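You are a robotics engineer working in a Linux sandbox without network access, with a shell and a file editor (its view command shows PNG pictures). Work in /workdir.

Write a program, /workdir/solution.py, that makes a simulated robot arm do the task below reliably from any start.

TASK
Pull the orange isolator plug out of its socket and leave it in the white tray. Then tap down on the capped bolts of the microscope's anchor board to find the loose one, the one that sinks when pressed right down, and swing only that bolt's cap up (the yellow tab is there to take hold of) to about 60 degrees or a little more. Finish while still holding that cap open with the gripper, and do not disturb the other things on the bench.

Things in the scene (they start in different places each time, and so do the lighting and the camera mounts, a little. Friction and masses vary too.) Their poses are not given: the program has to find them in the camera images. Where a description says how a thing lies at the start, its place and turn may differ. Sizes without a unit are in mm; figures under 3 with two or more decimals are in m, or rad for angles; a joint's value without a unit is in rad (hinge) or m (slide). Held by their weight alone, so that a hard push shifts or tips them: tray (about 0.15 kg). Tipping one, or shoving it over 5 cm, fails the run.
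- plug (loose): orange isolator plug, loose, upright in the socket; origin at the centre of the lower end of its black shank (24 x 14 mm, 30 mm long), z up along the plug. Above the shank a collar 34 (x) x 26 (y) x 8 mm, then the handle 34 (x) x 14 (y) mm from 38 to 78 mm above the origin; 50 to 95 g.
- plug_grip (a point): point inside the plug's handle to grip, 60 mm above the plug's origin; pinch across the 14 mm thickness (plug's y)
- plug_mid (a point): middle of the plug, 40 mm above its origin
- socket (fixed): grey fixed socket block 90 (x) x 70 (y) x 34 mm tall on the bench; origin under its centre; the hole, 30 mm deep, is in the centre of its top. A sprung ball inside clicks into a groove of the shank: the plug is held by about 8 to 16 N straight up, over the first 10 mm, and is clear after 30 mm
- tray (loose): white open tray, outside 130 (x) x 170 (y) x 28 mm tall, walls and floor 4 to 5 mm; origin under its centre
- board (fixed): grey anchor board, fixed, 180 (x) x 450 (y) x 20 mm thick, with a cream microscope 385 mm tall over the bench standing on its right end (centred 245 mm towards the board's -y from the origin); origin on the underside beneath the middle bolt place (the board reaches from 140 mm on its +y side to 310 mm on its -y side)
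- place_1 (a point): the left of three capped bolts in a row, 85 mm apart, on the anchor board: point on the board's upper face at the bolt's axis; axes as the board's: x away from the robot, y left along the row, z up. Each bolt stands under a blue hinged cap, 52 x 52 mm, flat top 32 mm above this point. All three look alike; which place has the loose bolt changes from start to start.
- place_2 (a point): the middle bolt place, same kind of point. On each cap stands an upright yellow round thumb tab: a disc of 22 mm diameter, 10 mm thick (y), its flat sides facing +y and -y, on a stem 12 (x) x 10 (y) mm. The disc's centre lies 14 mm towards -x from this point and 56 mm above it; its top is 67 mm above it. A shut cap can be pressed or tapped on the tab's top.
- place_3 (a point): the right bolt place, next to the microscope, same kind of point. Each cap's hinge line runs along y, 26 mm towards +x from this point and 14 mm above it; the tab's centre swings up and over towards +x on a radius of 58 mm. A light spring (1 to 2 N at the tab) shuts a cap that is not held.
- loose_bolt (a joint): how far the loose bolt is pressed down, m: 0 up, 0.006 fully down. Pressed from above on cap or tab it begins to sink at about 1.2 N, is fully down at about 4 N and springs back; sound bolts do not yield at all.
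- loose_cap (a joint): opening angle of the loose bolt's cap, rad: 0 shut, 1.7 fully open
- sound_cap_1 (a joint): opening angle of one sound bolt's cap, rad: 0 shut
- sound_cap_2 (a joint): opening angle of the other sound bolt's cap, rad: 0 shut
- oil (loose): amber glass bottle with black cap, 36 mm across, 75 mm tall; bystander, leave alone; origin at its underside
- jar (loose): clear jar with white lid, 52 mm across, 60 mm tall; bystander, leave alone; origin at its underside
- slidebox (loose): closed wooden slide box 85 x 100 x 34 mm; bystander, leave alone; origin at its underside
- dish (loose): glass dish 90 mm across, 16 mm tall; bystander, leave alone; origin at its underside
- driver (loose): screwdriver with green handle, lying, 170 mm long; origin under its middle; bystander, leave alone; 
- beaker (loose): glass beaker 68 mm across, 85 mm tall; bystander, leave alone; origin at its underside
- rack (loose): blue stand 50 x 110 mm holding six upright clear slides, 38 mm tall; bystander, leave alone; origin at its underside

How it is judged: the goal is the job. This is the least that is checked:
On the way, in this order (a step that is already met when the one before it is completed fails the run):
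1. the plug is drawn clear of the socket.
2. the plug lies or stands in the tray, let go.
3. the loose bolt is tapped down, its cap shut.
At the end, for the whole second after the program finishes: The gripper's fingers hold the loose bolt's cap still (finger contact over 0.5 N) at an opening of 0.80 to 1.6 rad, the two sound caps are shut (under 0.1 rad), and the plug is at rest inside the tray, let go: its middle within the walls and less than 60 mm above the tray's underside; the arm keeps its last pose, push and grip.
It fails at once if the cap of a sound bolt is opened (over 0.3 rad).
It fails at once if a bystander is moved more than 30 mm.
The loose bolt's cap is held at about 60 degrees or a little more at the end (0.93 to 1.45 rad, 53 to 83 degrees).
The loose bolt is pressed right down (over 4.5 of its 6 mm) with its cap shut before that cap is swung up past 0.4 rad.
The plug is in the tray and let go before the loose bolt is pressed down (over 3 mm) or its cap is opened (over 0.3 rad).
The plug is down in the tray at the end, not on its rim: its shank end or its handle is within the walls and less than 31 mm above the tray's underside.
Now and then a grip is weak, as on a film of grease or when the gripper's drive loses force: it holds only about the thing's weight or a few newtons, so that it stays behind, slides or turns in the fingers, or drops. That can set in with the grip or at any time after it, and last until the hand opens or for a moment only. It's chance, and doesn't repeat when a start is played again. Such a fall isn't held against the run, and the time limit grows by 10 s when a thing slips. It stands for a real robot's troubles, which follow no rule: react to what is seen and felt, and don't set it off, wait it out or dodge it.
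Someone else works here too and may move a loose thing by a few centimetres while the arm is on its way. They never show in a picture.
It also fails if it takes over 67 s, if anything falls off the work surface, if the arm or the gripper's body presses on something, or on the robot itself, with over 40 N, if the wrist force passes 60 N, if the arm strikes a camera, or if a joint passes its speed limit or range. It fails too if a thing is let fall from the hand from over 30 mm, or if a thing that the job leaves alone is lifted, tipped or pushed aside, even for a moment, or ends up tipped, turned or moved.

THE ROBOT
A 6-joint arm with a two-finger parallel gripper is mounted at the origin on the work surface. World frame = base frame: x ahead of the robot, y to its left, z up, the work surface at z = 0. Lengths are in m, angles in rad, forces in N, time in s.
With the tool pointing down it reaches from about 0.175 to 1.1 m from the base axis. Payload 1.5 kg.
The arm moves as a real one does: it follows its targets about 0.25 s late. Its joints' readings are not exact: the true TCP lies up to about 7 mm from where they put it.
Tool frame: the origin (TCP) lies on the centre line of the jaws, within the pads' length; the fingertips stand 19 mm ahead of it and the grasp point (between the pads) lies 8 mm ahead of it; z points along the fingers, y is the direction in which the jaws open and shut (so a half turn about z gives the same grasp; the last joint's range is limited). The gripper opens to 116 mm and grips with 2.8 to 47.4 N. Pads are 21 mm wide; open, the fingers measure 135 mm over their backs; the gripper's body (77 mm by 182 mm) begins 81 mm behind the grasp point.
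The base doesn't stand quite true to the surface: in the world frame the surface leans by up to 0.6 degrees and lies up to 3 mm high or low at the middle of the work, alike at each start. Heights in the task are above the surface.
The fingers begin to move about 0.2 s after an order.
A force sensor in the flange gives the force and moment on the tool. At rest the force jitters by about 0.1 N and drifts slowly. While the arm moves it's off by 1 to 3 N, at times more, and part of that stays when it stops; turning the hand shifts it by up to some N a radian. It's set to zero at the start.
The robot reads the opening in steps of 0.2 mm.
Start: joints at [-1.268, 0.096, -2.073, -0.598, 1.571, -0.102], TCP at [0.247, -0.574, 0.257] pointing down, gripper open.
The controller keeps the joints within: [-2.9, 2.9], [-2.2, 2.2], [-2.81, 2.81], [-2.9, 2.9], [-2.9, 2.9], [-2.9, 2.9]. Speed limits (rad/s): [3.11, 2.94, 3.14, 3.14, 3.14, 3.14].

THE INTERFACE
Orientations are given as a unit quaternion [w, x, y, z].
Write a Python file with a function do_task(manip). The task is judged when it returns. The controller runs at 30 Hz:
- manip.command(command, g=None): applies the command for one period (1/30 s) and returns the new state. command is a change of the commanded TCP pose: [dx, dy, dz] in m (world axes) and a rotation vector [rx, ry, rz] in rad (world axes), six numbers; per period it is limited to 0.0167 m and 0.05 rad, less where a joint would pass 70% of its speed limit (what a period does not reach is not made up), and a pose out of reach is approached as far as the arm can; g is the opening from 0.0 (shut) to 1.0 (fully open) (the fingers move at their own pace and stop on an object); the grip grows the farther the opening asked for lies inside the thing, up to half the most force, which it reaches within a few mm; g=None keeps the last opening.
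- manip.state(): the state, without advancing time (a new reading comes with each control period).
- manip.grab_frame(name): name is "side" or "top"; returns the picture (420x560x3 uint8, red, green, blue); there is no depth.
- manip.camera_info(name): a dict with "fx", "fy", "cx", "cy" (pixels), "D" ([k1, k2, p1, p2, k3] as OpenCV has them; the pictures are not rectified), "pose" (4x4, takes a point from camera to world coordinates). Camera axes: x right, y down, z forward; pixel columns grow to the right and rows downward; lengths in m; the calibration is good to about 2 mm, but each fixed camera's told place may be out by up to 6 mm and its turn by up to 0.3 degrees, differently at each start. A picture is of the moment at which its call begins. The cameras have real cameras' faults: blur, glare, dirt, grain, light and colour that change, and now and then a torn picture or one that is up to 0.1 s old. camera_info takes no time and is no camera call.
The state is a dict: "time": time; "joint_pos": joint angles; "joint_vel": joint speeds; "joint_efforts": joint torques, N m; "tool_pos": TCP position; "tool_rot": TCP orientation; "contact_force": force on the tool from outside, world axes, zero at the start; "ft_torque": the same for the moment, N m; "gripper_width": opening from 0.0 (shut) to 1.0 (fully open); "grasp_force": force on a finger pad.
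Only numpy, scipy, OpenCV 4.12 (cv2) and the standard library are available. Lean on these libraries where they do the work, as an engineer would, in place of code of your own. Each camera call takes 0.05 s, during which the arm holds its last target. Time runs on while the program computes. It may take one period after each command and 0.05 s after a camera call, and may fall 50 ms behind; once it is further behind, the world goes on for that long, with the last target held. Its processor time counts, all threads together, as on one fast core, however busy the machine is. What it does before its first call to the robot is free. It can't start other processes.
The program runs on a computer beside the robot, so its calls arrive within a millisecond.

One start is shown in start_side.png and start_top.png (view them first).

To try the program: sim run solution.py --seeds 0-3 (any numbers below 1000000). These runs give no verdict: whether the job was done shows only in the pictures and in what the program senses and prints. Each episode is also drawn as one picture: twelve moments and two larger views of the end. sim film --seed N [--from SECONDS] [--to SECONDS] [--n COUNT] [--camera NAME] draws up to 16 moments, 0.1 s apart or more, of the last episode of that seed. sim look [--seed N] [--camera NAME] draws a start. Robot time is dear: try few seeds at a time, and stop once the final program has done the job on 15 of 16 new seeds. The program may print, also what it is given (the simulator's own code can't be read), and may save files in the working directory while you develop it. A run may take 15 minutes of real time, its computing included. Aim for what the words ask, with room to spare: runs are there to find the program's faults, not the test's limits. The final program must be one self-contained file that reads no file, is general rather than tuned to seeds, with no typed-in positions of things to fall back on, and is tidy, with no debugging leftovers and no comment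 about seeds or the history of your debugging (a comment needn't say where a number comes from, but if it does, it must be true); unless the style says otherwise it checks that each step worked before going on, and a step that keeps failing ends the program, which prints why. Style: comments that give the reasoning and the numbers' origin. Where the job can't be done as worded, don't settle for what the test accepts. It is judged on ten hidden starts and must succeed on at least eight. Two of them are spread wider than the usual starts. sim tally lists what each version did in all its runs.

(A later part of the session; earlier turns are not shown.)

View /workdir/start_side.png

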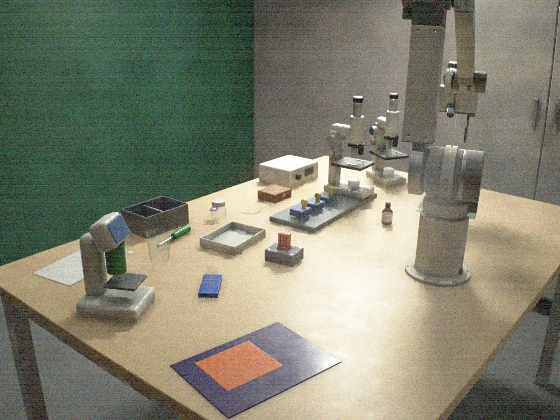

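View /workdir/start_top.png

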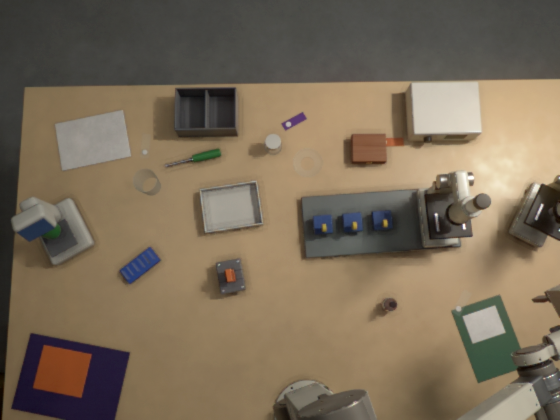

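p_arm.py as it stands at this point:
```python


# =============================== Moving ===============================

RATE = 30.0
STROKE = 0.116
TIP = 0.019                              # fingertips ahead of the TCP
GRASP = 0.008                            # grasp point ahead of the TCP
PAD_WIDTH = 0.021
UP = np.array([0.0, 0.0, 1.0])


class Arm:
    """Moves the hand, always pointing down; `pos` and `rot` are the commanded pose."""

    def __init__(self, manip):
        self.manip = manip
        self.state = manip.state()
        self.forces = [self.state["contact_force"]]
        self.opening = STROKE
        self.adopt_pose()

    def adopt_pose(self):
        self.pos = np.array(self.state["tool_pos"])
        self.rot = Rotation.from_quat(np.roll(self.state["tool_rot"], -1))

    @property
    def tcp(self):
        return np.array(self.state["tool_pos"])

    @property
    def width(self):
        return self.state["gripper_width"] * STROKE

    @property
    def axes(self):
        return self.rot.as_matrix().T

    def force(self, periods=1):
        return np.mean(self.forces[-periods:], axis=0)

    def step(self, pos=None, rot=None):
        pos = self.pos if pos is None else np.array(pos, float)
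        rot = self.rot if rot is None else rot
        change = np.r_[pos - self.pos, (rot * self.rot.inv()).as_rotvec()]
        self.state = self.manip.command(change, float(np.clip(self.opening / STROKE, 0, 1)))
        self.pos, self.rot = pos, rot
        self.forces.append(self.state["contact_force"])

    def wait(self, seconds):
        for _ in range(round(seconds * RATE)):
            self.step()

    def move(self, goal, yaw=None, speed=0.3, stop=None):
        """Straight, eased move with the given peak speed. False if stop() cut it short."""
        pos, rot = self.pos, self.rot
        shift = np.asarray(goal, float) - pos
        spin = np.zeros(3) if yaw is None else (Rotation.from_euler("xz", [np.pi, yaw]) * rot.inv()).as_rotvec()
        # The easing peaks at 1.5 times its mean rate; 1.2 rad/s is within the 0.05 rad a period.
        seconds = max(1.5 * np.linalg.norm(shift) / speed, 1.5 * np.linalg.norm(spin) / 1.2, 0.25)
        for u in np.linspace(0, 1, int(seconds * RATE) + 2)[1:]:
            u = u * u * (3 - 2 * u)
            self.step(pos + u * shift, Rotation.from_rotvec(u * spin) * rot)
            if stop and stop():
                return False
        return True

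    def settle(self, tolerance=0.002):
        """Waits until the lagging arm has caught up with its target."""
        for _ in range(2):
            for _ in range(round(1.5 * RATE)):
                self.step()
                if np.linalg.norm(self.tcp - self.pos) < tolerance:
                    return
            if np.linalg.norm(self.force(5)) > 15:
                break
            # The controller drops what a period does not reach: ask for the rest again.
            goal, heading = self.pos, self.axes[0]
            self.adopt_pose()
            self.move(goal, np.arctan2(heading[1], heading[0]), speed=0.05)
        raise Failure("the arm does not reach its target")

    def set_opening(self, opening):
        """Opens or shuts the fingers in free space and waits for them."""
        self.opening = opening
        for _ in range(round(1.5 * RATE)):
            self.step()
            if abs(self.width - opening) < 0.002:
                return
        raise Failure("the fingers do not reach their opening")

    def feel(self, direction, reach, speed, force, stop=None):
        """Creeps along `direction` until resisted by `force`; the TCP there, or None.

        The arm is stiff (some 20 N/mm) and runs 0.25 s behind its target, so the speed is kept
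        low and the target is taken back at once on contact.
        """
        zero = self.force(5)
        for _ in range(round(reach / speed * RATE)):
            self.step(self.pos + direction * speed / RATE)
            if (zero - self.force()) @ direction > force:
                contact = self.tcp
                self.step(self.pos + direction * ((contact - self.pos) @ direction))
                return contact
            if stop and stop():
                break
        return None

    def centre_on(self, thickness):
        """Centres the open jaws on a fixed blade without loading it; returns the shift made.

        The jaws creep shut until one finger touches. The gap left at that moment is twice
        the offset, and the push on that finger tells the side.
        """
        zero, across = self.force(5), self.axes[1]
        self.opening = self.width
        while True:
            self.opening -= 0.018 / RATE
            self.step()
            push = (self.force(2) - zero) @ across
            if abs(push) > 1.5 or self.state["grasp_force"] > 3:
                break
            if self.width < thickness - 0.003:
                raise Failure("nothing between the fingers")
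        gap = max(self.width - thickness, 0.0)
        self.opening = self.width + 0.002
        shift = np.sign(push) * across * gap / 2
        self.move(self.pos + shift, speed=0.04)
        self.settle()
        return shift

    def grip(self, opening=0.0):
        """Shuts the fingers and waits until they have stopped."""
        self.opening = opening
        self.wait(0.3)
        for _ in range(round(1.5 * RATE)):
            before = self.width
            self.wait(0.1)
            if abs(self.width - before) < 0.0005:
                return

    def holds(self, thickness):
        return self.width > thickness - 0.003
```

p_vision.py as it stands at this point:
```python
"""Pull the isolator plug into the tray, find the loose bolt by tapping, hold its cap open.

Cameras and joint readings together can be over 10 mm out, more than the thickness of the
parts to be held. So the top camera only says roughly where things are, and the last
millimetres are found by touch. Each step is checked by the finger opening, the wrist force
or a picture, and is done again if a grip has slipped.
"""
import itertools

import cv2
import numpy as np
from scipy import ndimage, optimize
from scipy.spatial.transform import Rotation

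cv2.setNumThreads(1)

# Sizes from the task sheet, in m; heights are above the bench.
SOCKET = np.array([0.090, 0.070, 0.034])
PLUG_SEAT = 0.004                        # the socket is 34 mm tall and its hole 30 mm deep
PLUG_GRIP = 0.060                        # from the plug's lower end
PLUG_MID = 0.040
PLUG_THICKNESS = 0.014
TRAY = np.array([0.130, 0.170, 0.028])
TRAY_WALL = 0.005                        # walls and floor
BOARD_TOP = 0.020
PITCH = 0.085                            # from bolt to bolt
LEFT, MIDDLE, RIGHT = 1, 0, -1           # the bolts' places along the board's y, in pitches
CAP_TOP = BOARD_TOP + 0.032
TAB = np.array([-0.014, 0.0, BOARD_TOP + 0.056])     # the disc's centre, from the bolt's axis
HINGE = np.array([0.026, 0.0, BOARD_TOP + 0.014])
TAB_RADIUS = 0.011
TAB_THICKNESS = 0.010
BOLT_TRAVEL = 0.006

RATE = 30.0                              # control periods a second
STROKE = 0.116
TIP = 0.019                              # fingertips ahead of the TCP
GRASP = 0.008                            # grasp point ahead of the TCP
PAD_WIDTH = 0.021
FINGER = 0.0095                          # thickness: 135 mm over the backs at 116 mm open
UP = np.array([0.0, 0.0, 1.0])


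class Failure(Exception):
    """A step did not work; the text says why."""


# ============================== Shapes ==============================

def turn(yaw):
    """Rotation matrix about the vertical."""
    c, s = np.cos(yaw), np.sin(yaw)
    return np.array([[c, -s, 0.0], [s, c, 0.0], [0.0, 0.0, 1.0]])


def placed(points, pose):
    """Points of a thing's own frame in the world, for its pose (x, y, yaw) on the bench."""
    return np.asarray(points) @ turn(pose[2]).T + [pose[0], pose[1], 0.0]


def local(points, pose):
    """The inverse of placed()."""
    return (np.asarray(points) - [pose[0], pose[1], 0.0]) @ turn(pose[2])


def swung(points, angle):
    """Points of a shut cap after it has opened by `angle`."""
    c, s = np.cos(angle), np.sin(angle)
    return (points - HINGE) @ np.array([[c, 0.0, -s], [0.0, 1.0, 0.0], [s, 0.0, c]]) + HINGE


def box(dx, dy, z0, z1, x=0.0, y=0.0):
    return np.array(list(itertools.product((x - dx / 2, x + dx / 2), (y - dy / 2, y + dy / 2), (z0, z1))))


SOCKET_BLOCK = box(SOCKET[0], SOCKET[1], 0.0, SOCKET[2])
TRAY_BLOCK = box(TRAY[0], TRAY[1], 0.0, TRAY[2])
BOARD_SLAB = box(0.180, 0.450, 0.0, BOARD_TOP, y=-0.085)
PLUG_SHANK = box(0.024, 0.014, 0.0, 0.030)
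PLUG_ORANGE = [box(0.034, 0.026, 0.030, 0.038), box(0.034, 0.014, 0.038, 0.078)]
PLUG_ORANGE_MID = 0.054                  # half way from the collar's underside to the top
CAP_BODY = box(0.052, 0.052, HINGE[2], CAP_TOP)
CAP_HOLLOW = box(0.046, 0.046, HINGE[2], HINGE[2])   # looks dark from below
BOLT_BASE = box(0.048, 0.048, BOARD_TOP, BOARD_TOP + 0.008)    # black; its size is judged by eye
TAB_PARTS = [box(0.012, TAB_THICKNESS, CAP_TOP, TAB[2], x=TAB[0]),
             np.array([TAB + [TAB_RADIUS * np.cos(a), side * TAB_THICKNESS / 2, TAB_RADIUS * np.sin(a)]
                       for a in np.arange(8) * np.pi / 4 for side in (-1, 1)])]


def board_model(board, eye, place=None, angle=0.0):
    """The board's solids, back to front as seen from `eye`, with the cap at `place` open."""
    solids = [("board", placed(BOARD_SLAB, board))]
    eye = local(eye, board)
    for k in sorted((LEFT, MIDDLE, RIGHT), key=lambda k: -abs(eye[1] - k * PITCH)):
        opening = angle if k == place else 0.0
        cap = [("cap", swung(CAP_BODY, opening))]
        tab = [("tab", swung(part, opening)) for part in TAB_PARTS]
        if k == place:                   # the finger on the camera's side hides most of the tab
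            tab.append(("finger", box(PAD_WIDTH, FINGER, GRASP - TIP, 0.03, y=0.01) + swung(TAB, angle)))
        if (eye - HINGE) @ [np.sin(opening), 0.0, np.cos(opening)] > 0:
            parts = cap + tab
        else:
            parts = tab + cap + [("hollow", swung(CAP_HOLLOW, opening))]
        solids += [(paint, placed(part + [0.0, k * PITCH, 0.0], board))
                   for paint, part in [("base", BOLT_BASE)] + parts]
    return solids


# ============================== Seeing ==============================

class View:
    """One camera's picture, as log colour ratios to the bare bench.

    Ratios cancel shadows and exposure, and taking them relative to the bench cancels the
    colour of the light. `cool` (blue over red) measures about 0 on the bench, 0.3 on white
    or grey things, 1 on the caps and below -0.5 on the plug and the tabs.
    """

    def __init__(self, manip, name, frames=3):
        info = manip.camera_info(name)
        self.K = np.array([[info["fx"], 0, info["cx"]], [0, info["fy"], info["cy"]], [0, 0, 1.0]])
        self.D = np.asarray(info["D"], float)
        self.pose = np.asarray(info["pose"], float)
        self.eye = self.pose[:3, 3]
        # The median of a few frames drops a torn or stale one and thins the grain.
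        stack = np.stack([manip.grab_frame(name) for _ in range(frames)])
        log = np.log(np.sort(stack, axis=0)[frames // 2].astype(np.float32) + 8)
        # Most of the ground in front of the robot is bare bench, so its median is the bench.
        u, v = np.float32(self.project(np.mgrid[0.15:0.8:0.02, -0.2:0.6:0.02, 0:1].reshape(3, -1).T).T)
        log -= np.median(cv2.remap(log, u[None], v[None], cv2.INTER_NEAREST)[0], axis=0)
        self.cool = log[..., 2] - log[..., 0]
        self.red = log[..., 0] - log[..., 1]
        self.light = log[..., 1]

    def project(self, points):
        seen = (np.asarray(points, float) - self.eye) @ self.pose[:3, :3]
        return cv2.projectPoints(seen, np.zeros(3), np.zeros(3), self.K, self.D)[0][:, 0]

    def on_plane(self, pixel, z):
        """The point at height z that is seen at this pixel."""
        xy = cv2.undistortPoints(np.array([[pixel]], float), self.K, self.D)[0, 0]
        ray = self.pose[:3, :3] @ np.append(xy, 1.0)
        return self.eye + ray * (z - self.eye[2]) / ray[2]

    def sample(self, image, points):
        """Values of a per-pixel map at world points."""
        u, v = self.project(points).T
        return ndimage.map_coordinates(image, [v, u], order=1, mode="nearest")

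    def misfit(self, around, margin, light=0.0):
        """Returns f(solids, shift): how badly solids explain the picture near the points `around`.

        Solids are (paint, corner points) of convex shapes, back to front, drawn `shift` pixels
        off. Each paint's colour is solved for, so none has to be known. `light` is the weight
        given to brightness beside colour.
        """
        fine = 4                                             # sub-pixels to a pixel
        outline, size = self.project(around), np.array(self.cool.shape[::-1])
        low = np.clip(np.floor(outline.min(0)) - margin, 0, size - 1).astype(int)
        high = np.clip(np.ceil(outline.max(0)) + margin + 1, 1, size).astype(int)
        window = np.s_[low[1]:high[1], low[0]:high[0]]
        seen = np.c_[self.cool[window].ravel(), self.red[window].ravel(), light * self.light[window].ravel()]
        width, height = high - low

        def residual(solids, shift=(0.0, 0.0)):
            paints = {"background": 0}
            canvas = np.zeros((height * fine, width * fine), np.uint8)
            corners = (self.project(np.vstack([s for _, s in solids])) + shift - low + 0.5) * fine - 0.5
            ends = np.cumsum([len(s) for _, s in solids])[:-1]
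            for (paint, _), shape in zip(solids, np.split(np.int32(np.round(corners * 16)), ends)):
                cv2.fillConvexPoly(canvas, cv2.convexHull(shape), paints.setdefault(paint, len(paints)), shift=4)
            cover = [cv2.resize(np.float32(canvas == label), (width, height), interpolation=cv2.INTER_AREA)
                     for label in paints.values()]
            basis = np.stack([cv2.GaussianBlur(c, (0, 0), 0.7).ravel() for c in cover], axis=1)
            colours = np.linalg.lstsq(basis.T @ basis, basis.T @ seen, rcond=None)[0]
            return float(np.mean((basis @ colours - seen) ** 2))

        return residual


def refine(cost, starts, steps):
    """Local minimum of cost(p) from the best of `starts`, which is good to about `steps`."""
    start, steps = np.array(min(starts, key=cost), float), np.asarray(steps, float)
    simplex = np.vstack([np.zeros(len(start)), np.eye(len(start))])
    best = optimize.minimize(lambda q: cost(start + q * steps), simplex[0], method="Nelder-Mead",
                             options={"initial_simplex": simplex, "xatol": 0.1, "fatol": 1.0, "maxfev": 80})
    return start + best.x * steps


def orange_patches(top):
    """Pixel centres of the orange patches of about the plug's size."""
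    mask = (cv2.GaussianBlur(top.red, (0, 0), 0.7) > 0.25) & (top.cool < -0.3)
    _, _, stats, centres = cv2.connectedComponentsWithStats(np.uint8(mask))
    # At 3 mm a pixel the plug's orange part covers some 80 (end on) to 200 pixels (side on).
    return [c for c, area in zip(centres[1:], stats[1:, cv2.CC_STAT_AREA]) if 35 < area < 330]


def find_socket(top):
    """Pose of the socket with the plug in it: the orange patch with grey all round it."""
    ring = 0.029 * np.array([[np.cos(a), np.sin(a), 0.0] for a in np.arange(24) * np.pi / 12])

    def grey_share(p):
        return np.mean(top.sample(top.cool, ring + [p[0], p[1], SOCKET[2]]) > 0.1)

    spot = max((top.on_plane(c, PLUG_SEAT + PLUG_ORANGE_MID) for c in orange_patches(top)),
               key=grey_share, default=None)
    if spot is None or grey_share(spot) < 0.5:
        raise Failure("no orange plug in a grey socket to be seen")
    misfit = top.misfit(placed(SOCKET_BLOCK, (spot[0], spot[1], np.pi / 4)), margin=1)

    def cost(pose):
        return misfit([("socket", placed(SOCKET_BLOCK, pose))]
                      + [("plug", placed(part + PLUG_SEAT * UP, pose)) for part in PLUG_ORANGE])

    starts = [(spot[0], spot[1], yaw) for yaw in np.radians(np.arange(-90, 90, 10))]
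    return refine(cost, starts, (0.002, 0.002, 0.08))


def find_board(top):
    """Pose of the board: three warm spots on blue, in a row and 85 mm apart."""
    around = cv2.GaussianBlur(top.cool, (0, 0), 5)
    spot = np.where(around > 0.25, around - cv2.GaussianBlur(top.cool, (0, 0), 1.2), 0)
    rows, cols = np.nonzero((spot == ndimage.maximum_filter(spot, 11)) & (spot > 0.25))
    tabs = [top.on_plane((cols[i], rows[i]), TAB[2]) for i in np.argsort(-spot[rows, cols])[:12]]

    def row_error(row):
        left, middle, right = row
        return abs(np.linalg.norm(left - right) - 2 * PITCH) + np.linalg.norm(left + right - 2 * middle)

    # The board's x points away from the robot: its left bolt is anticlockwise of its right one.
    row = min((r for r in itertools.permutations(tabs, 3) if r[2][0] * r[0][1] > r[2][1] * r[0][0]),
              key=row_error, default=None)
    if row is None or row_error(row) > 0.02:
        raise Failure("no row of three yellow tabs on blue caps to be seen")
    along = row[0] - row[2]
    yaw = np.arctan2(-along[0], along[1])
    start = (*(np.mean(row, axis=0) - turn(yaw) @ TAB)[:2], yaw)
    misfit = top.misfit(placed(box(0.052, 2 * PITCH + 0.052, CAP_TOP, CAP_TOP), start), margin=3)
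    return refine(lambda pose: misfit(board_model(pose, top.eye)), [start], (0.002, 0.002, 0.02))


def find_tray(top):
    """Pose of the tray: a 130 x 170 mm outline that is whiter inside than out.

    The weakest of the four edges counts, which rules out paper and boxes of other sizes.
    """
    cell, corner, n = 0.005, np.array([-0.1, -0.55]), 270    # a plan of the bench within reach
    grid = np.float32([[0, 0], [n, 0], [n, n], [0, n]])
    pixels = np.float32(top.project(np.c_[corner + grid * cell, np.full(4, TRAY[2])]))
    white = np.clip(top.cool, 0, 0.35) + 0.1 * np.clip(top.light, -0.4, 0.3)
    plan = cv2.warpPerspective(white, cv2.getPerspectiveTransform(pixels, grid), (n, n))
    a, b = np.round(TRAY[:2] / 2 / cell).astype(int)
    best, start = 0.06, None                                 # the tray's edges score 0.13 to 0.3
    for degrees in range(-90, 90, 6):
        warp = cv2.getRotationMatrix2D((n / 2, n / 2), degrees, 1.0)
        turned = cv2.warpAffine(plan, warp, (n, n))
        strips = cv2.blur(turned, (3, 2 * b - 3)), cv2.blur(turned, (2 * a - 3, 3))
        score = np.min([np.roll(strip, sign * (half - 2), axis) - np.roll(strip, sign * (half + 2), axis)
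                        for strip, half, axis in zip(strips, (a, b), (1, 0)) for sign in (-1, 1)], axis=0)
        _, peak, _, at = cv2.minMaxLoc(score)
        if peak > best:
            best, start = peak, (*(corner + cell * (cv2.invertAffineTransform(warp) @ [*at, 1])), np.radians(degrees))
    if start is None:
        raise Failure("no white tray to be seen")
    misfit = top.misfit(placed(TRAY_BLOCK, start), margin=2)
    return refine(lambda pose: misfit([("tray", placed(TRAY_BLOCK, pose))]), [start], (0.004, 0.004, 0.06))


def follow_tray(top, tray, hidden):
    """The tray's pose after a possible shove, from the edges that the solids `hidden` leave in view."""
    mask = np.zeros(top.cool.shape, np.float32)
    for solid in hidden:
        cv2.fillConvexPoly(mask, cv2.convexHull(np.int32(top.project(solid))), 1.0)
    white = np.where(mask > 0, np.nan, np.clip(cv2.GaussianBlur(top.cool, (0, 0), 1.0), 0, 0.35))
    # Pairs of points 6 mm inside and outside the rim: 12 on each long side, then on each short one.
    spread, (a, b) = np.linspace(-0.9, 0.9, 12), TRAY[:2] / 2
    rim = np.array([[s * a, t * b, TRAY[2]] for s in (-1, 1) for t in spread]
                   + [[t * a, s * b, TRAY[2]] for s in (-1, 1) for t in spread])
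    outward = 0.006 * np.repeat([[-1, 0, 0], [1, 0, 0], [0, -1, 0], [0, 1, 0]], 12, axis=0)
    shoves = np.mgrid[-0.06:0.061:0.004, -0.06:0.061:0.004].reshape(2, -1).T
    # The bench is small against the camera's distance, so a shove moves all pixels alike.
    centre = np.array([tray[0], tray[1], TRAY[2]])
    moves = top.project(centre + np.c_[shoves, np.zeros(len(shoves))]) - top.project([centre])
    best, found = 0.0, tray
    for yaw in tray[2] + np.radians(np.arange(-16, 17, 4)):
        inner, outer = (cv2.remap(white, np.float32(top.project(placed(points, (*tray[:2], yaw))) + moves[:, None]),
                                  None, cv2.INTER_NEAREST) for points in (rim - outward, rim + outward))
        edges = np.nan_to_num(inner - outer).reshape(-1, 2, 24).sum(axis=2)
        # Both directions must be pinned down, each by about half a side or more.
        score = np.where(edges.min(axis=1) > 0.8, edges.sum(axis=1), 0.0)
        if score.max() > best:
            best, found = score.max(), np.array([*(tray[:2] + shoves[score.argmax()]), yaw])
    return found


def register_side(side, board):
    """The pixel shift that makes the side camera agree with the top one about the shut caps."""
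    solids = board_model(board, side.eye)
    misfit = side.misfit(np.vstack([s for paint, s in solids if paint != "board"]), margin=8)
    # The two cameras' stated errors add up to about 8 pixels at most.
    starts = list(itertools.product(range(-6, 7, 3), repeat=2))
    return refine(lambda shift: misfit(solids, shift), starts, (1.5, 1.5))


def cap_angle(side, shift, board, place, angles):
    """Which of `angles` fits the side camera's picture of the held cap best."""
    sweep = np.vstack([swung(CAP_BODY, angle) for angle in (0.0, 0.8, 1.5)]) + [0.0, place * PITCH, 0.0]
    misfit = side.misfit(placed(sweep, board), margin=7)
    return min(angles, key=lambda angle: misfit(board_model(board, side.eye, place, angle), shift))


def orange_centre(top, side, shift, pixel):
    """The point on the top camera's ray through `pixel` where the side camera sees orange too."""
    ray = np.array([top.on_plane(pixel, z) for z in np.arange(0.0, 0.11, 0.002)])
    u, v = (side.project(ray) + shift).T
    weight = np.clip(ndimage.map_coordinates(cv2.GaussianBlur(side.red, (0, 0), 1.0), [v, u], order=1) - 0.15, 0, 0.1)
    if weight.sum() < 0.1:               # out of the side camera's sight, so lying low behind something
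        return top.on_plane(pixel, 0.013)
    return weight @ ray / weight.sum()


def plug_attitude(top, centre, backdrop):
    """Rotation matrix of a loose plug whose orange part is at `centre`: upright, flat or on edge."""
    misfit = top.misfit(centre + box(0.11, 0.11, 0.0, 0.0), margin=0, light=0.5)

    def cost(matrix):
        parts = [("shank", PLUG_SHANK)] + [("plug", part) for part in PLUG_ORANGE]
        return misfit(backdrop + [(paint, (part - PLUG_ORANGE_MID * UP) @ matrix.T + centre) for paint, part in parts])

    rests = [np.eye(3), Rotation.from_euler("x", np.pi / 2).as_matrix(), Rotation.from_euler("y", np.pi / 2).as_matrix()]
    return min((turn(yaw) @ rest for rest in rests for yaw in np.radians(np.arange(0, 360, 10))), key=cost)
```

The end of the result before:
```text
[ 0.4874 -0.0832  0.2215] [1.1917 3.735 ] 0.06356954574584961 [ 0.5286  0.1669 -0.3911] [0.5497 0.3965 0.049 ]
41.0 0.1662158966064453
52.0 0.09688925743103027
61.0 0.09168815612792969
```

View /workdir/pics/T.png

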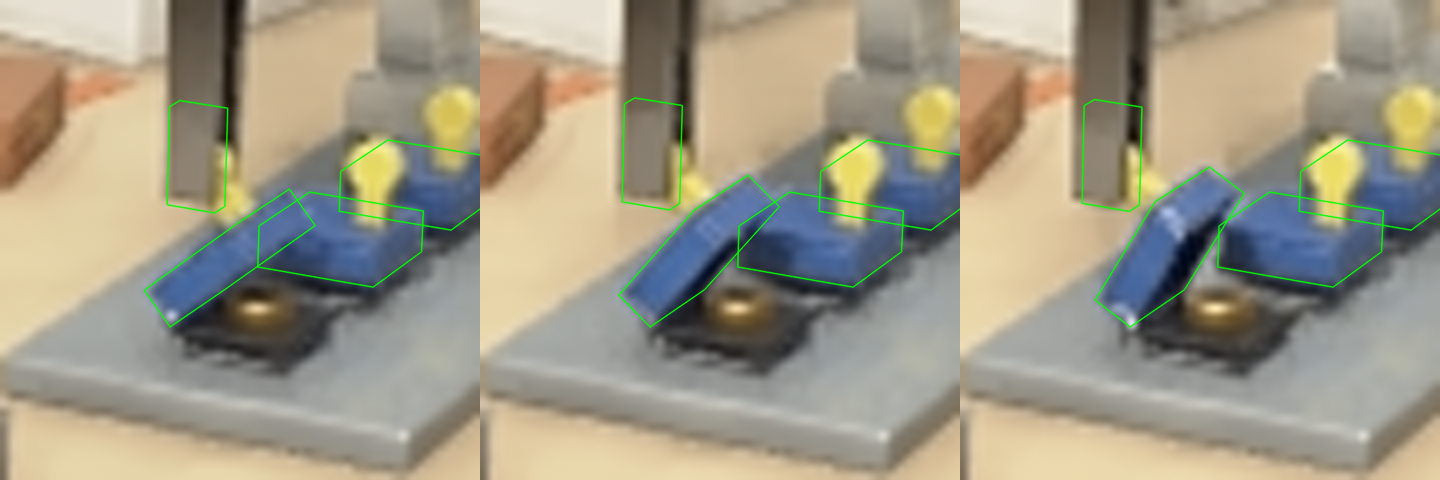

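```bash
cd /workdir; cat > p_arm.py <<'E'


# ============================== Moving ==============================

class Arm:
    """Moves the hand, always pointing down; `pos`, `rot` and `opening` are what is commanded.

    The wrist force's zero wanders by several newtons during long moves, so it is only ever
    compared with a reading taken just before.
    """

    def __init__(self, manip):
        self.manip = manip
        self.state = manip.state()
        self.forces = [self.state["contact_force"]]
        self.opening = STROKE
        self.adopt_pose()

    def adopt_pose(self):
        self.pos = self.tcp
        self.rot = Rotation.from_quat(np.roll(self.state["tool_rot"], -1))

    @property
    def tcp(self):
        return np.array(self.state["tool_pos"])

    @property
    def yaw(self):
        x, y, _ = self.rot.apply([1.0, 0.0, 0.0])
        return np.arctan2(y, x)

    @property
    def width(self):
        return self.state["gripper_width"] * STROKE

    def empty(self):
        """Whether shut fingers have lost their hold: nothing held here is thinner than 10 mm."""
        return self.width < 0.007

    def force(self, periods=1):
        return np.mean(self.forces[-periods:], axis=0)

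    def solids(self):
        """Generous boxes round the hand and the wrist (sized by eye), which hide the bench."""
        x, y, z = self.tcp
        return [placed(box(0.09, 0.195, z + 0.07, z + 0.18), (x, y, self.yaw)),
                placed(box(0.04, 0.04, z - 0.07, z + 0.08), (x, y, self.yaw)),
                placed(box(0.18, 0.09, z + 0.15, z + 0.26, x=-0.05), (x, y, np.arctan2(y, x) + 0.1)),
                placed(box(0.30, 0.19, z + 0.15, z + 0.26, x=-0.27, y=-0.03), (x, y, np.arctan2(y, x) + 0.1))]

    def step(self, pos=None, rot=None):
        pos = self.pos if pos is None else np.array(pos, float)
        rot = self.rot if rot is None else rot
        change = np.r_[pos - self.pos, (rot * self.rot.inv()).as_rotvec()]
        self.state = self.manip.command(change, float(np.clip(self.opening / STROKE, 0, 1)))
        self.pos, self.rot = pos, rot
        self.forces.append(self.state["contact_force"])

    def wait(self, seconds):
        for _ in range(round(seconds * RATE)):
            self.step()

    @staticmethod
    def eased(seconds):
        """Shares of the way, one a period, starting and ending at rest; peak rate 1.5 / seconds."""
        u = np.linspace(0, 1, int(max(seconds, 0.25) * RATE) + 2)[1:]
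        return u * u * (3 - 2 * u)

    def move(self, goal, yaw=None, speed=0.3, stop=None):
        """Straight move with the given peak speed, cut short if stop() comes true."""
        pos, rot = self.pos, self.rot
        shift = np.asarray(goal, float) - pos
        spin = np.zeros(3) if yaw is None else (Rotation.from_euler("xz", [np.pi, yaw]) * rot.inv()).as_rotvec()
        # 1.2 rad/s is inside the controller's 0.05 rad a period.
        for u in self.eased(1.5 * max(np.linalg.norm(shift) / speed, np.linalg.norm(spin) / 1.2)):
            if stop and stop():
                return
            self.step(pos + u * shift, Rotation.from_rotvec(u * spin) * rot)

    def move_z(self, z, speed=0.2, stop=None):
        self.move([self.pos[0], self.pos[1], z], speed=speed, stop=stop)

    def settle(self, tolerance=0.002):
        """Waits until the lagging arm has caught up with its target."""
        for _ in range(2):
            for _ in range(round(1.5 * RATE)):
                self.step()
                if np.linalg.norm(self.tcp - self.pos) < tolerance:
                    return
            # The controller drops what a period does not reach: ask for the rest again.
            goal, yaw = self.pos, self.yaw
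            self.adopt_pose()
            self.move(goal, yaw, speed=0.03)
        raise Failure("the arm does not reach its target")

    def open_to(self, opening):
        """Moves the free fingers and waits for them."""
        self.opening = opening
        for _ in range(round(2 * RATE)):
            if abs(self.width - opening) < 0.003:
                return
            self.step()
        raise Failure("the fingers do not reach their opening")

    def grip(self):
        """Shuts the fingers and waits until they have stopped."""
        self.opening = 0.0
        self.wait(0.3)                   # they start 0.2 s late
        for _ in range(15):
            before = self.width
            self.wait(0.1)
            if abs(self.width - before) < 0.0005:
                return

    def feel(self, direction, reach, speed, force, stop=None):
        """Creeps along `direction` until resisted by `force`; the TCP there, or None.

        The arm is stiff (some 20 N/mm) and runs 0.25 s behind its target, so the speed has to
        be low and the target is taken back at once on contact.
        """
        zero = self.force(5)
        for _ in range(round(reach / speed * RATE)):
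            self.step(self.pos + direction * speed / RATE)
            if (zero - self.force()) @ direction > force:
                contact = self.tcp
                self.step(self.pos + direction * ((contact - self.pos) @ direction - 0.001))
                return contact
            if stop and stop():
                break
        return None

    def centre_on(self, thickness):
        """Centres the open jaws on a fixed blade; returns the shift made, None if there is no blade.

        The jaws creep shut until one finger touches. The gap left at that moment is twice
        the offset, and the push on that finger tells the side.
        """
        across = self.rot.apply([0.0, 1.0, 0.0])
        self.opening = self.width
        while self.width > thickness - 0.003 and self.opening > 0:
            self.opening -= 0.018 / RATE
            self.step()
            # Against the reading 0.3 s before, since the zero still drifts just after a move.
            push = (self.force(2) - np.mean(self.forces[-12:-7], axis=0)) @ across
            if abs(push) > 1.5 or self.state["grasp_force"] > 3:
                shift = np.sign(push) * across * max(self.width - thickness, 0.0) / 2
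                self.opening = self.width + 0.002
                self.move(self.pos + shift, speed=0.04)
                self.settle(0.0015)
                return shift
        return None
E
cat > p_task.py <<'E'


# ============================== The job ==============================

TRANSIT_Z = 0.45                         # TCP: the fingertips pass 45 mm over the microscope
HOVER_Z = 0.135                          # TCP: the fingertips pass 30 mm over the tabs and the plug
CAP_GOAL = np.radians(66)                # "60 degrees or a little more"
CAP_TOLERANCE = np.radians(5)
CAP_CREEP = np.radians(6)                # measured: the tab creeps back as it pivots in the pads
ATTEMPTS = 4


class Job:
    def __init__(self, manip):
        self.manip = manip
        self.arm = Arm(manip)
        # What is added to a place seen by the top camera to get the TCP reading for it, as far
        # as touch has shown it.
        self.offset = np.zeros(3)
        self.survey()

    def survey(self):
        """Finds the socket, the board and the tray while the arm is still out of the way."""
        for attempt in range(ATTEMPTS):
            top = View(self.manip, "top", frames=5)
            try:
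                self.socket, self.board, self.tray = find_socket(top), find_board(top), find_tray(top)
                break
            except Failure:
                if attempt == ATTEMPTS - 1:
                    raise
        self.side_shift = register_side(View(self.manip, "side"), self.board)
        plug = top.project([placed((PLUG_SEAT + PLUG_ORANGE_MID) * UP, self.socket)])[0]
        self.other_orange = [c for c in orange_patches(top) if np.linalg.norm(c - plug) > 8]

    def at_bolt(self, place, point):
        """The TCP reading for a point given from a bolt's axis."""
        return placed(np.asarray(point) + [0.0, place * PITCH, 0.0], self.board) + self.offset

    def hover(self, point, yaw, opening):
        """Goes over `point`, clear of everything but the microscopes, with the jaws set."""
        arm = self.arm
        if arm.pos[2] < HOVER_Z:
            arm.move_z(HOVER_Z)
            arm.settle(0.02)
        arm.opening = opening
        # A half turn gives the same grasp; staying near the arm's heading keeps the last joint in range.
        heading = np.arctan2(point[1], point[0])
        arm.move([point[0], point[1], arm.pos[2]], heading + (yaw - heading + np.pi / 2) % np.pi - np.pi / 2, 0.45)
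        if arm.pos[2] > HOVER_Z:
            arm.move_z(HOVER_Z, 0.45)
        arm.open_to(opening)
        arm.settle(0.008)

    # ---- The plug ----

    def move_plug(self):
        """Gets the plug into the tray, from wherever it is after a slip; ends over the middle bolt."""
        self.arm.move_z(TRANSIT_Z, 0.45)
        centre = None                    # of the plug's orange part, once it is out of its socket
        for _ in range(ATTEMPTS):
            grip_z = self.pull_plug() if centre is None else self.pick_plug(centre)
            if not self.arm.empty():
                self.put_in_tray(grip_z)
            last_held = self.arm.tcp
            # From over the middle bolt the arm hides neither the socket nor the tray.
            self.hover(self.at_bolt(MIDDLE, TAB), self.board[2], TAB_THICKNESS + 0.04)
            centre = self.look_for_plug(last_held)
            if self.in_tray(centre):
                return
            if np.linalg.norm(local(centre, self.socket)[:2]) < 0.006 and centre[2] > 0.05:
                centre = None
            print("the plug has slipped; it is", "still in its socket" if centre is None else "outside the tray")
        raise Failure("the plug keeps slipping from the fingers")

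    def pull_plug(self):
        """Draws the plug straight up out of the socket; returns the TCP height it was gripped at."""
        arm = self.arm
        grip = placed((PLUG_SEAT + PLUG_GRIP + GRASP) * UP, self.socket) + self.offset
        self.hover(grip, self.socket[2], PLUG_THICKNESS + 0.042)     # room for 21 mm of error a side
        arm.move(grip, speed=0.15)
        arm.settle()
        shift = arm.centre_on(PLUG_THICKNESS)
        if shift is not None:
            self.offset += shift
            arm.grip()
            # 30 mm frees it, and 35 more allow for its sliding down the pads as far as it can.
            arm.move_z(grip[2] + 0.065, 0.06, stop=arm.empty)
        else:
            arm.grip()
        return grip[2]

    def look_for_plug(self, near):
        """The centre of the plug's orange part; also brings the tray's pose up to date."""
        for _ in range(ATTEMPTS):
            self.top = View(self.manip, "top")
            patches = [c for c in orange_patches(self.top)
                       if all(np.linalg.norm(c - other) > 5 for other in self.other_orange)]
            if patches:
                self.tray = follow_tray(self.top, self.tray, self.arm.solids())
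                pixel = min(patches, key=lambda c: np.linalg.norm(self.top.on_plane(c, 0.03)[:2] - near[:2]))
                return orange_centre(self.top, View(self.manip, "side"), self.side_shift, pixel)
            # The arm may be hiding it: draw back towards the base and look again.
            radius = np.linalg.norm(self.arm.pos[:2])
            self.arm.move([*self.arm.pos[:2] * max(radius - 0.1, 0.25) / radius, HOVER_Z])
            self.arm.settle(0.01)
        raise Failure("the plug is nowhere to be seen")

    def in_tray(self, centre):
        """Whether the plug is down in the tray: 20 mm inside the walls it cannot rest on the rim alone."""
        return bool(np.all(np.abs(local(centre, self.tray)[:2]) < TRAY[:2] / 2 - TRAY_WALL - 0.02))

    def ground_height(self, points):
        """Height of the tallest of socket, tray and board under any of these points."""
        def over(pose, half, middle=(0.0, 0.0)):
            return np.all(np.abs(local(points, pose)[:, :2] - middle) < half, axis=1)

        tray = over(self.tray, TRAY[:2] / 2)
        wall = tray & ~over(self.tray, TRAY[:2] / 2 - TRAY_WALL)
        board = over(self.board, np.ptp(BOARD_SLAB, axis=0)[:2] / 2, BOARD_SLAB.mean(axis=0)[:2])
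        return np.max([SOCKET[2] * over(self.socket, SOCKET[:2] / 2), TRAY[2] * wall, TRAY_WALL * tray, BOARD_TOP * board])

    def plan_pick(self, centre, attitude):
        """(point, yaw, opening, ground height) of the first grasp whose fingers have room beside the plug."""
        across, thin, axis = attitude.T
        if axis[2] > 0.5:                # standing: across the handle's thickness, else its width
            grasps = [(centre, thin, PLUG_THICKNESS), (centre, across, 0.034)]
        else:                            # lying: across the handle, else the shank, else end to end
            side = np.cross(axis, UP)
            grasps = [(centre + (along - PLUG_ORANGE_MID) * axis, side, 0.034) for along in (0.052, 0.066, 0.018)]
            grasps.append((centre + (0.039 - PLUG_ORANGE_MID) * axis, axis, 0.078))
        plans = []
        for point, jaws, size in grasps:
            yaw, opening = np.arctan2(-jaws[0], jaws[1]), size + 0.024
            # Both fingers' footprints, with 4 mm to spare.
            footprint = [[x, sign * (opening / 2 + y), 0.0] for sign in (-1, 1)
                         for x in np.linspace(-1, 1, 8) * (PAD_WIDTH / 2 + 0.004)
                         for y in np.linspace(-0.004, FINGER + 0.004, 6)]
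            plans.append((point, yaw, opening, self.ground_height(placed(footprint, (*point[:2], yaw)))))
        return min(plans, key=lambda plan: max(plan[3], centre[2] - 0.008))

    def pick_plug(self, centre):
        """Picks the dropped plug up; returns the TCP height it was gripped at."""
        arm = self.arm
        backdrop = [("board", placed(BOARD_SLAB, self.board)), ("tray", placed(TRAY_BLOCK, self.tray)),
                    ("socket", placed(SOCKET_BLOCK, self.socket))]
        point, yaw, opening, ground = self.plan_pick(centre, plug_attitude(self.top, centre, backdrop))
        self.hover(point + self.offset, yaw, opening)
        # The fingertips go by touch from above the plug's upper side to 14 mm below its centre.
        start = max(ground + 0.012, centre[2] + 0.015)
        arm.move_z(start + TIP)
        arm.settle(0.003)
        if arm.feel(-UP, start - centre[2] + 0.016, 0.01, 3.0) is not None:
            arm.move_z(arm.pos[2] + 0.001)
        arm.grip()
        grip_z = arm.tcp[2]
        arm.move_z(grip_z + 0.06, 0.12, stop=arm.empty)
        return grip_z

    def put_in_tray(self, grip_z):
        """Sets the held plug down in the middle of the tray and lets go; gives up if it is dropped."""
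        arm = self.arm
        # Someone may have moved the tray since the survey.
        arm.wait(0.2)
        self.tray = follow_tray(View(self.manip, "top"), self.tray, arm.solids())
        arm.move(placed(arm.pos[2] * UP, self.tray) + self.offset * [1, 1, 0], speed=0.25, stop=arm.empty)
        # The plug was lifted from about the height of the tray's floor, but it may now hang up
        # to 30 mm lower in the fingers: the floor is felt for from there.
        arm.move_z(grip_z + 0.033, 0.15, stop=arm.empty)
        arm.settle(0.004)
        if arm.empty():
            return
        touched = arm.feel(-UP, arm.pos[2] - TIP + 0.01, 0.013, 3.0, stop=arm.empty)
        if touched is None and not arm.empty():
            raise Failure("the tray's floor was not felt")
        if touched is not None:
            arm.wait(0.1)
            arm.open_to(min(arm.width + 0.02, STROKE))

    # ---- The bolts ----

    def find_loose_bolt(self):
        """Taps the caps; returns the place of the one that stops 6 mm lower than a sound one.

        The open fingers straddle the tab and press on the cap's flat top, so the height does
        not depend on where they land, and a push there cannot open the cap.
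        """
        arm = self.arm
        spot = np.array([TAB[0] / 2, 0.0, CAP_TOP + TIP])
        # 12 mm up allows for the bench's and the arm's height errors. The pads are then beside
        # the tab's disc, and pinching it shows where the row lies along y.
        arm.move(self.at_bolt(MIDDLE, TAB + [0.003, 0.0, GRASP - 0.001]), speed=0.15)
        arm.settle()
        shift = arm.centre_on(TAB_THICKNESS)
        if shift is None:
            raise Failure("the middle cap's tab is not between the fingers")
        self.offset += shift
        arm.opening = TAB_THICKNESS + 0.016
        stops = {}
        for place in (MIDDLE, LEFT, RIGHT):              # the one next to the microscope last
            if stops:
                # The first stop may be the low one; after two alike the height is known.
                clearance = 0.004 + (BOLT_TRAVEL if len(stops) == 1 else 0.0)
                self.over_tabs(self.at_bolt(place, spot), max(stops.values()) + clearance)
            contact = arm.feel(-UP, 0.035, 0.006, 8.0)   # twice the 4 N that takes it right down
            if contact is None:
                raise Failure("no cap was felt under the fingers")
            stops[place] = contact[2]
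            if np.ptp(list(stops.values())) > 0.6 * BOLT_TRAVEL:
                self.offset[2] = max(stops.values()) - spot[2]
                return min(stops, key=stops.get)
        raise Failure("none of the three bolts sinks")

    def over_tabs(self, point, z, opening=None):
        """Hops over the tabs to `point` at TCP height z, setting the jaws on the way."""
        arm = self.arm
        arm.move_z(0.122 + self.offset[2], 0.25)         # fingertips 16 mm over the tabs
        arm.settle(0.012)
        arm.opening = arm.opening if opening is None else opening
        arm.move([point[0], point[1], arm.pos[2]])
        arm.open_to(arm.opening)
        arm.settle(0.006)
        arm.move_z(z, 0.15)
        arm.settle()

    # ---- The cap ----

    def take_tab(self, place):
        """Finds the tab along x with the shut fingers, from behind, where a push shuts the cap."""
        arm = self.arm
        forward = turn(self.board[2])[:, 0]
        touching = self.at_bolt(place, TAB + [TAB_RADIUS + PAD_WIDTH / 2, 0.0, GRASP])
        self.over_tabs(touching + 0.018 * forward, touching[2], opening=0.0)
        contact = arm.feel(-forward, 0.04, 0.009, 2.5)
        if contact is None:
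            raise Failure("the loose bolt's tab was not felt")
        self.offset += forward * ((contact - touching) @ forward)
        arm.move(arm.pos + 0.003 * forward)

    def tab_point(self, place, angle):
        """The TCP for holding the tab at a cap angle.

        The pads sit 2 mm short of the disc's centre, which is the way it creeps, and 1 mm high,
        off the stem, so that the round disc alone pivots between them.
        """
        return self.at_bolt(place, swung(TAB, angle) + [-0.002, 0.0, GRASP + 0.001])

    def swing(self, place, start, end):
        """Takes the hand along the tab's arc, at 30 degrees a second on average."""
        for u in self.arm.eased(0.3 + abs(end - start) / np.radians(30)):
            if self.arm.empty():
                return
            self.arm.step(self.tab_point(place, start + u * (end - start)))
        self.arm.wait(0.5)

    def open_cap(self, place):
        """Swings the cap up and keeps hold of it, at an angle that the side camera confirms."""
        arm = self.arm
        for _ in range(ATTEMPTS):
            arm.open_to(TAB_THICKNESS + 0.014)
            arm.move(self.tab_point(place, 0.0), speed=0.12)
            arm.settle()
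            shift = arm.centre_on(TAB_THICKNESS)
            if shift is None:
                raise Failure("the loose bolt's tab is not between the fingers")
            self.offset += shift
            arm.grip()
            hand, seen = 0.0, -CAP_CREEP
            # Up to 15 degrees the pads still cover half the disc; beyond, take a new hold.
            while hand - seen <= np.radians(15):
                start, hand = hand, hand + CAP_GOAL - seen
                self.swing(place, start, hand)
                # While it is between the pads the tab is within 21 mm, or 21 degrees, of them.
                seen = cap_angle(View(self.manip, "side"), self.side_shift, self.board, place,
                                 hand + np.radians(np.arange(-24, 7, 1.0)))
                arm.step()
                if arm.empty():
                    break
                if abs(seen - CAP_GOAL) <= CAP_TOLERANCE:
                    return seen
            print("the tab has slipped")
            if not arm.empty():
                self.swing(place, hand, hand - seen + np.radians(10))    # nearly shut before letting go
        raise Failure("the tab keeps slipping from the fingers")


def do_task(manip):
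    try:
        job = Job(manip)
        job.move_plug()
        place = job.find_loose_bolt()
        job.take_tab(place)
        angle = job.open_cap(place)
        print(f"done: the cap at place {2 - place} is held open at {np.degrees(angle):.0f} degrees")
    except Failure as failure:
        print("stopped:", failure)
E
cat > p_dev2.py <<'E'

def _spy(name):
    f=globals()[name]
    def g(*a,**k):
        r=f(*a,**k); note(name, np.degrees(r) if name=='cap_angle' else r); return r
    globals()[name]=g
for _n in ('find_socket','find_board','find_tray','follow_tray','register_side','cap_angle','orange_centre'): _spy(_n)
def _spym(c,name):
    f=getattr(c,name)
    def g(*a,**k):
        tag(name); r=f(*a,**k); tag(''); note(name,r); return r
    setattr(c,name,g)
for _n in ('feel','centre_on'): _spym(Arm,_n)
_spym(Job,'plan_pick')
_oc=Job.open_cap
def _oc2(s,p): note('offset',s.offset); return _oc(s,p)
Job.open_cap=_oc2
E
cat > mk.sh <<'E'
cat p_vision.py p_arm.py p_task.py > solution.py; cat solution.py p_dev.py p_dev2.py > dev.py
E
sh mk.sh; sim run dev.py --seeds 1-4
```

```text
seed 1: ran (48.34 s, 0.06 s of it while the program computed)
  peaks (forces smoothed over 0.04 s; joint_speed as a share of its limit): {'wrist_N': 26.87, 'joint_speed': 0.37}
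  printed:
    id 61537
    0.2 find_socket [ 0.4795  0.3489 -0.179 ]
    0.2 find_board [ 0.4948 -0.141  -0.3741]
    0.3 find_tray [0.5023 0.1769 0.1438]
    0.5 register_side [1.7509 0.3669]
    8.9 centre_on [-0.0021 -0.0115  0.    ]
    11.5 follow_tray [0.5023 0.1769 0.1438]
    16.0 feel [0.5005 0.1649 0.0726]
    18.5 follow_tray [0.5023 0.1769 0.1438]
    18.7 orange_centre [0.5047 0.1767 0.0563]
    22.5 centre_on [ 0.0002  0.0005 -0.    ]
    25.5 feel [ 0.4829 -0.1483  0.0676]
    30.0 feel [ 0.5176 -0.0708  0.0678]
    35.0 feel [ 0.4552 -0.2287  0.0613]
    39.2 feel [ 0.4712 -0.2353  0.0817]
    39.5 offset [ 0.0006 -0.012  -0.0032]
    41.9 centre_on [ 0.0002  0.0004 -0.    ]
    45.7 cap_angle 57.00000000000001
    47.0 cap_angle 65.00000000000001
    done: the cap at place 3 is held open at 65 degrees
seed 2: ran (51.3 s, 0.08 s of it while the program computed)
  peaks (forces smoothed over 0.04 s; joint_speed as a share of its limit): {'wrist_N': 23.85, 'joint_speed': 0.33}; upsets: ['tray was moved 19 mm at 5.2 s']
  printed:
    id 67800
    0.2 find_socket [ 0.5333  0.2182 -0.123 ]
    0.2 find_board [ 0.4539 -0.1889 -0.3004]
    0.3 find_tray [ 0.5982  0.3635 -0.1195]
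    0.5 register_side [-1.6976  0.7849]
    9.3 centre_on [-0.0004 -0.0036  0.    ]
    11.8 follow_tray [ 0.6142  0.3555 -0.1195]
    16.4 feel [0.6142 0.3515 0.0711]
    19.7 follow_tray [ 0.6142  0.3515 -0.1195]
    19.9 orange_centre [0.6134 0.3578 0.0561]
    23.8 centre_on [ 0.  0. -0.]
    26.8 feel [ 0.4432 -0.1895  0.0675]
    31.3 feel [ 0.4721 -0.1096  0.0677]
    36.3 feel [ 0.4219 -0.272   0.0612]
    42.1 feel [ 0.4238 -0.2727  0.0816]
    42.4 offset [-0.012  -0.     -0.0033]
    44.9 centre_on [ 0.  0. -0.]
    48.6 cap_angle 57.00000000000001
    50.0 cap_angle 63.000000000000014
    done: the cap at place 3 is held open at 63 degrees
seed 3: stopped at 67.00 s: out of time (67.0 s, 0.15 s of it while the program computed)
  peaks (forces smoothed over 0.04 s; joint_speed as a share of its limit): {'wrist_N': 24.56, 'joint_speed': 0.39}; upsets: ['tray was moved 25 mm at 4.8 s']
  printed:
    id 64070
    0.2 find_socket [ 0.3865  0.1883 -0.4038]
    0.3 find_board [ 0.4382 -0.1613 -0.4463]
    0.4 find_tray [ 0.5555  0.3389 -0.1391]
    0.6 register_side [-0.2223 -1.4817]
    9.3 centre_on [ 0.  0. -0.]
    11.7 follow_tray [ 0.5435  0.3589 -0.1391]
    16.5 feel [0.5438 0.3586 0.0727]
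    19.8 follow_tray [ 0.5435  0.3589 -0.1391]
    19.9 orange_centre [0.5432 0.3605 0.0537]
    24.1 centre_on [ 0.0009  0.0018 -0.    ]
    28.1 feel [ 0.4292 -0.155   0.0614]
    31.7 feel [ 0.4697 -0.0802  0.0676]
    37.2 feel [ 0.4395 -0.16    0.0816]
    37.4 offset [-0.0053  0.0048 -0.0034]
    39.9 centre_on [ 0.  0. -0.]
    43.6 cap_angle 54.0
    the tab has slipped
    48.5 centre_on [ 0.  0. -0.]
    52.3 cap_angle 56.0
    the tab has slipped
    57.2 centre_on [ 0.  0. -0.]
    61.0 cap_angle 56.0
    the tab has slipped
    65.9 centre_on [ 0.  0. -0.]
seed 4: ran (55.78 s, 0.11 s of it while the program computed)
  peaks (forces smoothed over 0.04 s; joint_speed as a share of its limit): {'wrist_N': 23.01, 'joint_speed': 0.31}
  printed:
    id 57733
    0.2 find_socket [0.5847 0.1996 0.1463]
    0.3 find_board [ 0.5209 -0.0201 -0.3971]
    0.3 find_tray [ 0.617   0.3543 -0.0457]
    0.5 register_side [-2.1198  2.2078]
    9.4 centre_on [ 0.0001 -0.0009  0.    ]
    12.3 follow_tray [ 0.617   0.3543 -0.0457]
    12.4 orange_centre [0.584  0.1989 0.0552]
    the plug has slipped; it is still in its socket
    17.6 centre_on [ 0. -0.  0.]
    20.0 follow_tray [ 0.617   0.3543 -0.0457]
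    24.4 feel [0.6175 0.353  0.0723]
    27.2 follow_tray [ 0.617   0.3543 -0.0457]
    27.4 orange_centre [0.6165 0.354  0.0586]
    31.2 centre_on [ 0.  0. -0.]
    34.2 feel [ 0.5112 -0.0176  0.0678]
    38.7 feel [0.5476 0.0597 0.0678]
    43.6 feel [ 0.4819 -0.0971  0.0615]
    47.9 feel [ 0.4964 -0.1043  0.0817]
    48.2 offset [ 0.0019 -0.0017 -0.0032]
    50.7 centre_on [ 0.  0. -0.]
    54.4 cap_angle 64.0
    done: the cap at place 3 is held open at 64 degrees
seed 1 drawn, picture: /workdir/pics/film_15_1.png
seed 2 drawn, picture: /workdir/pics/film_15_2.png
seed 3 drawn, picture: /workdir/pics/film_15_3.png
seed 4 drawn, picture: /workdir/pics/film_15_4.png
4 run
```

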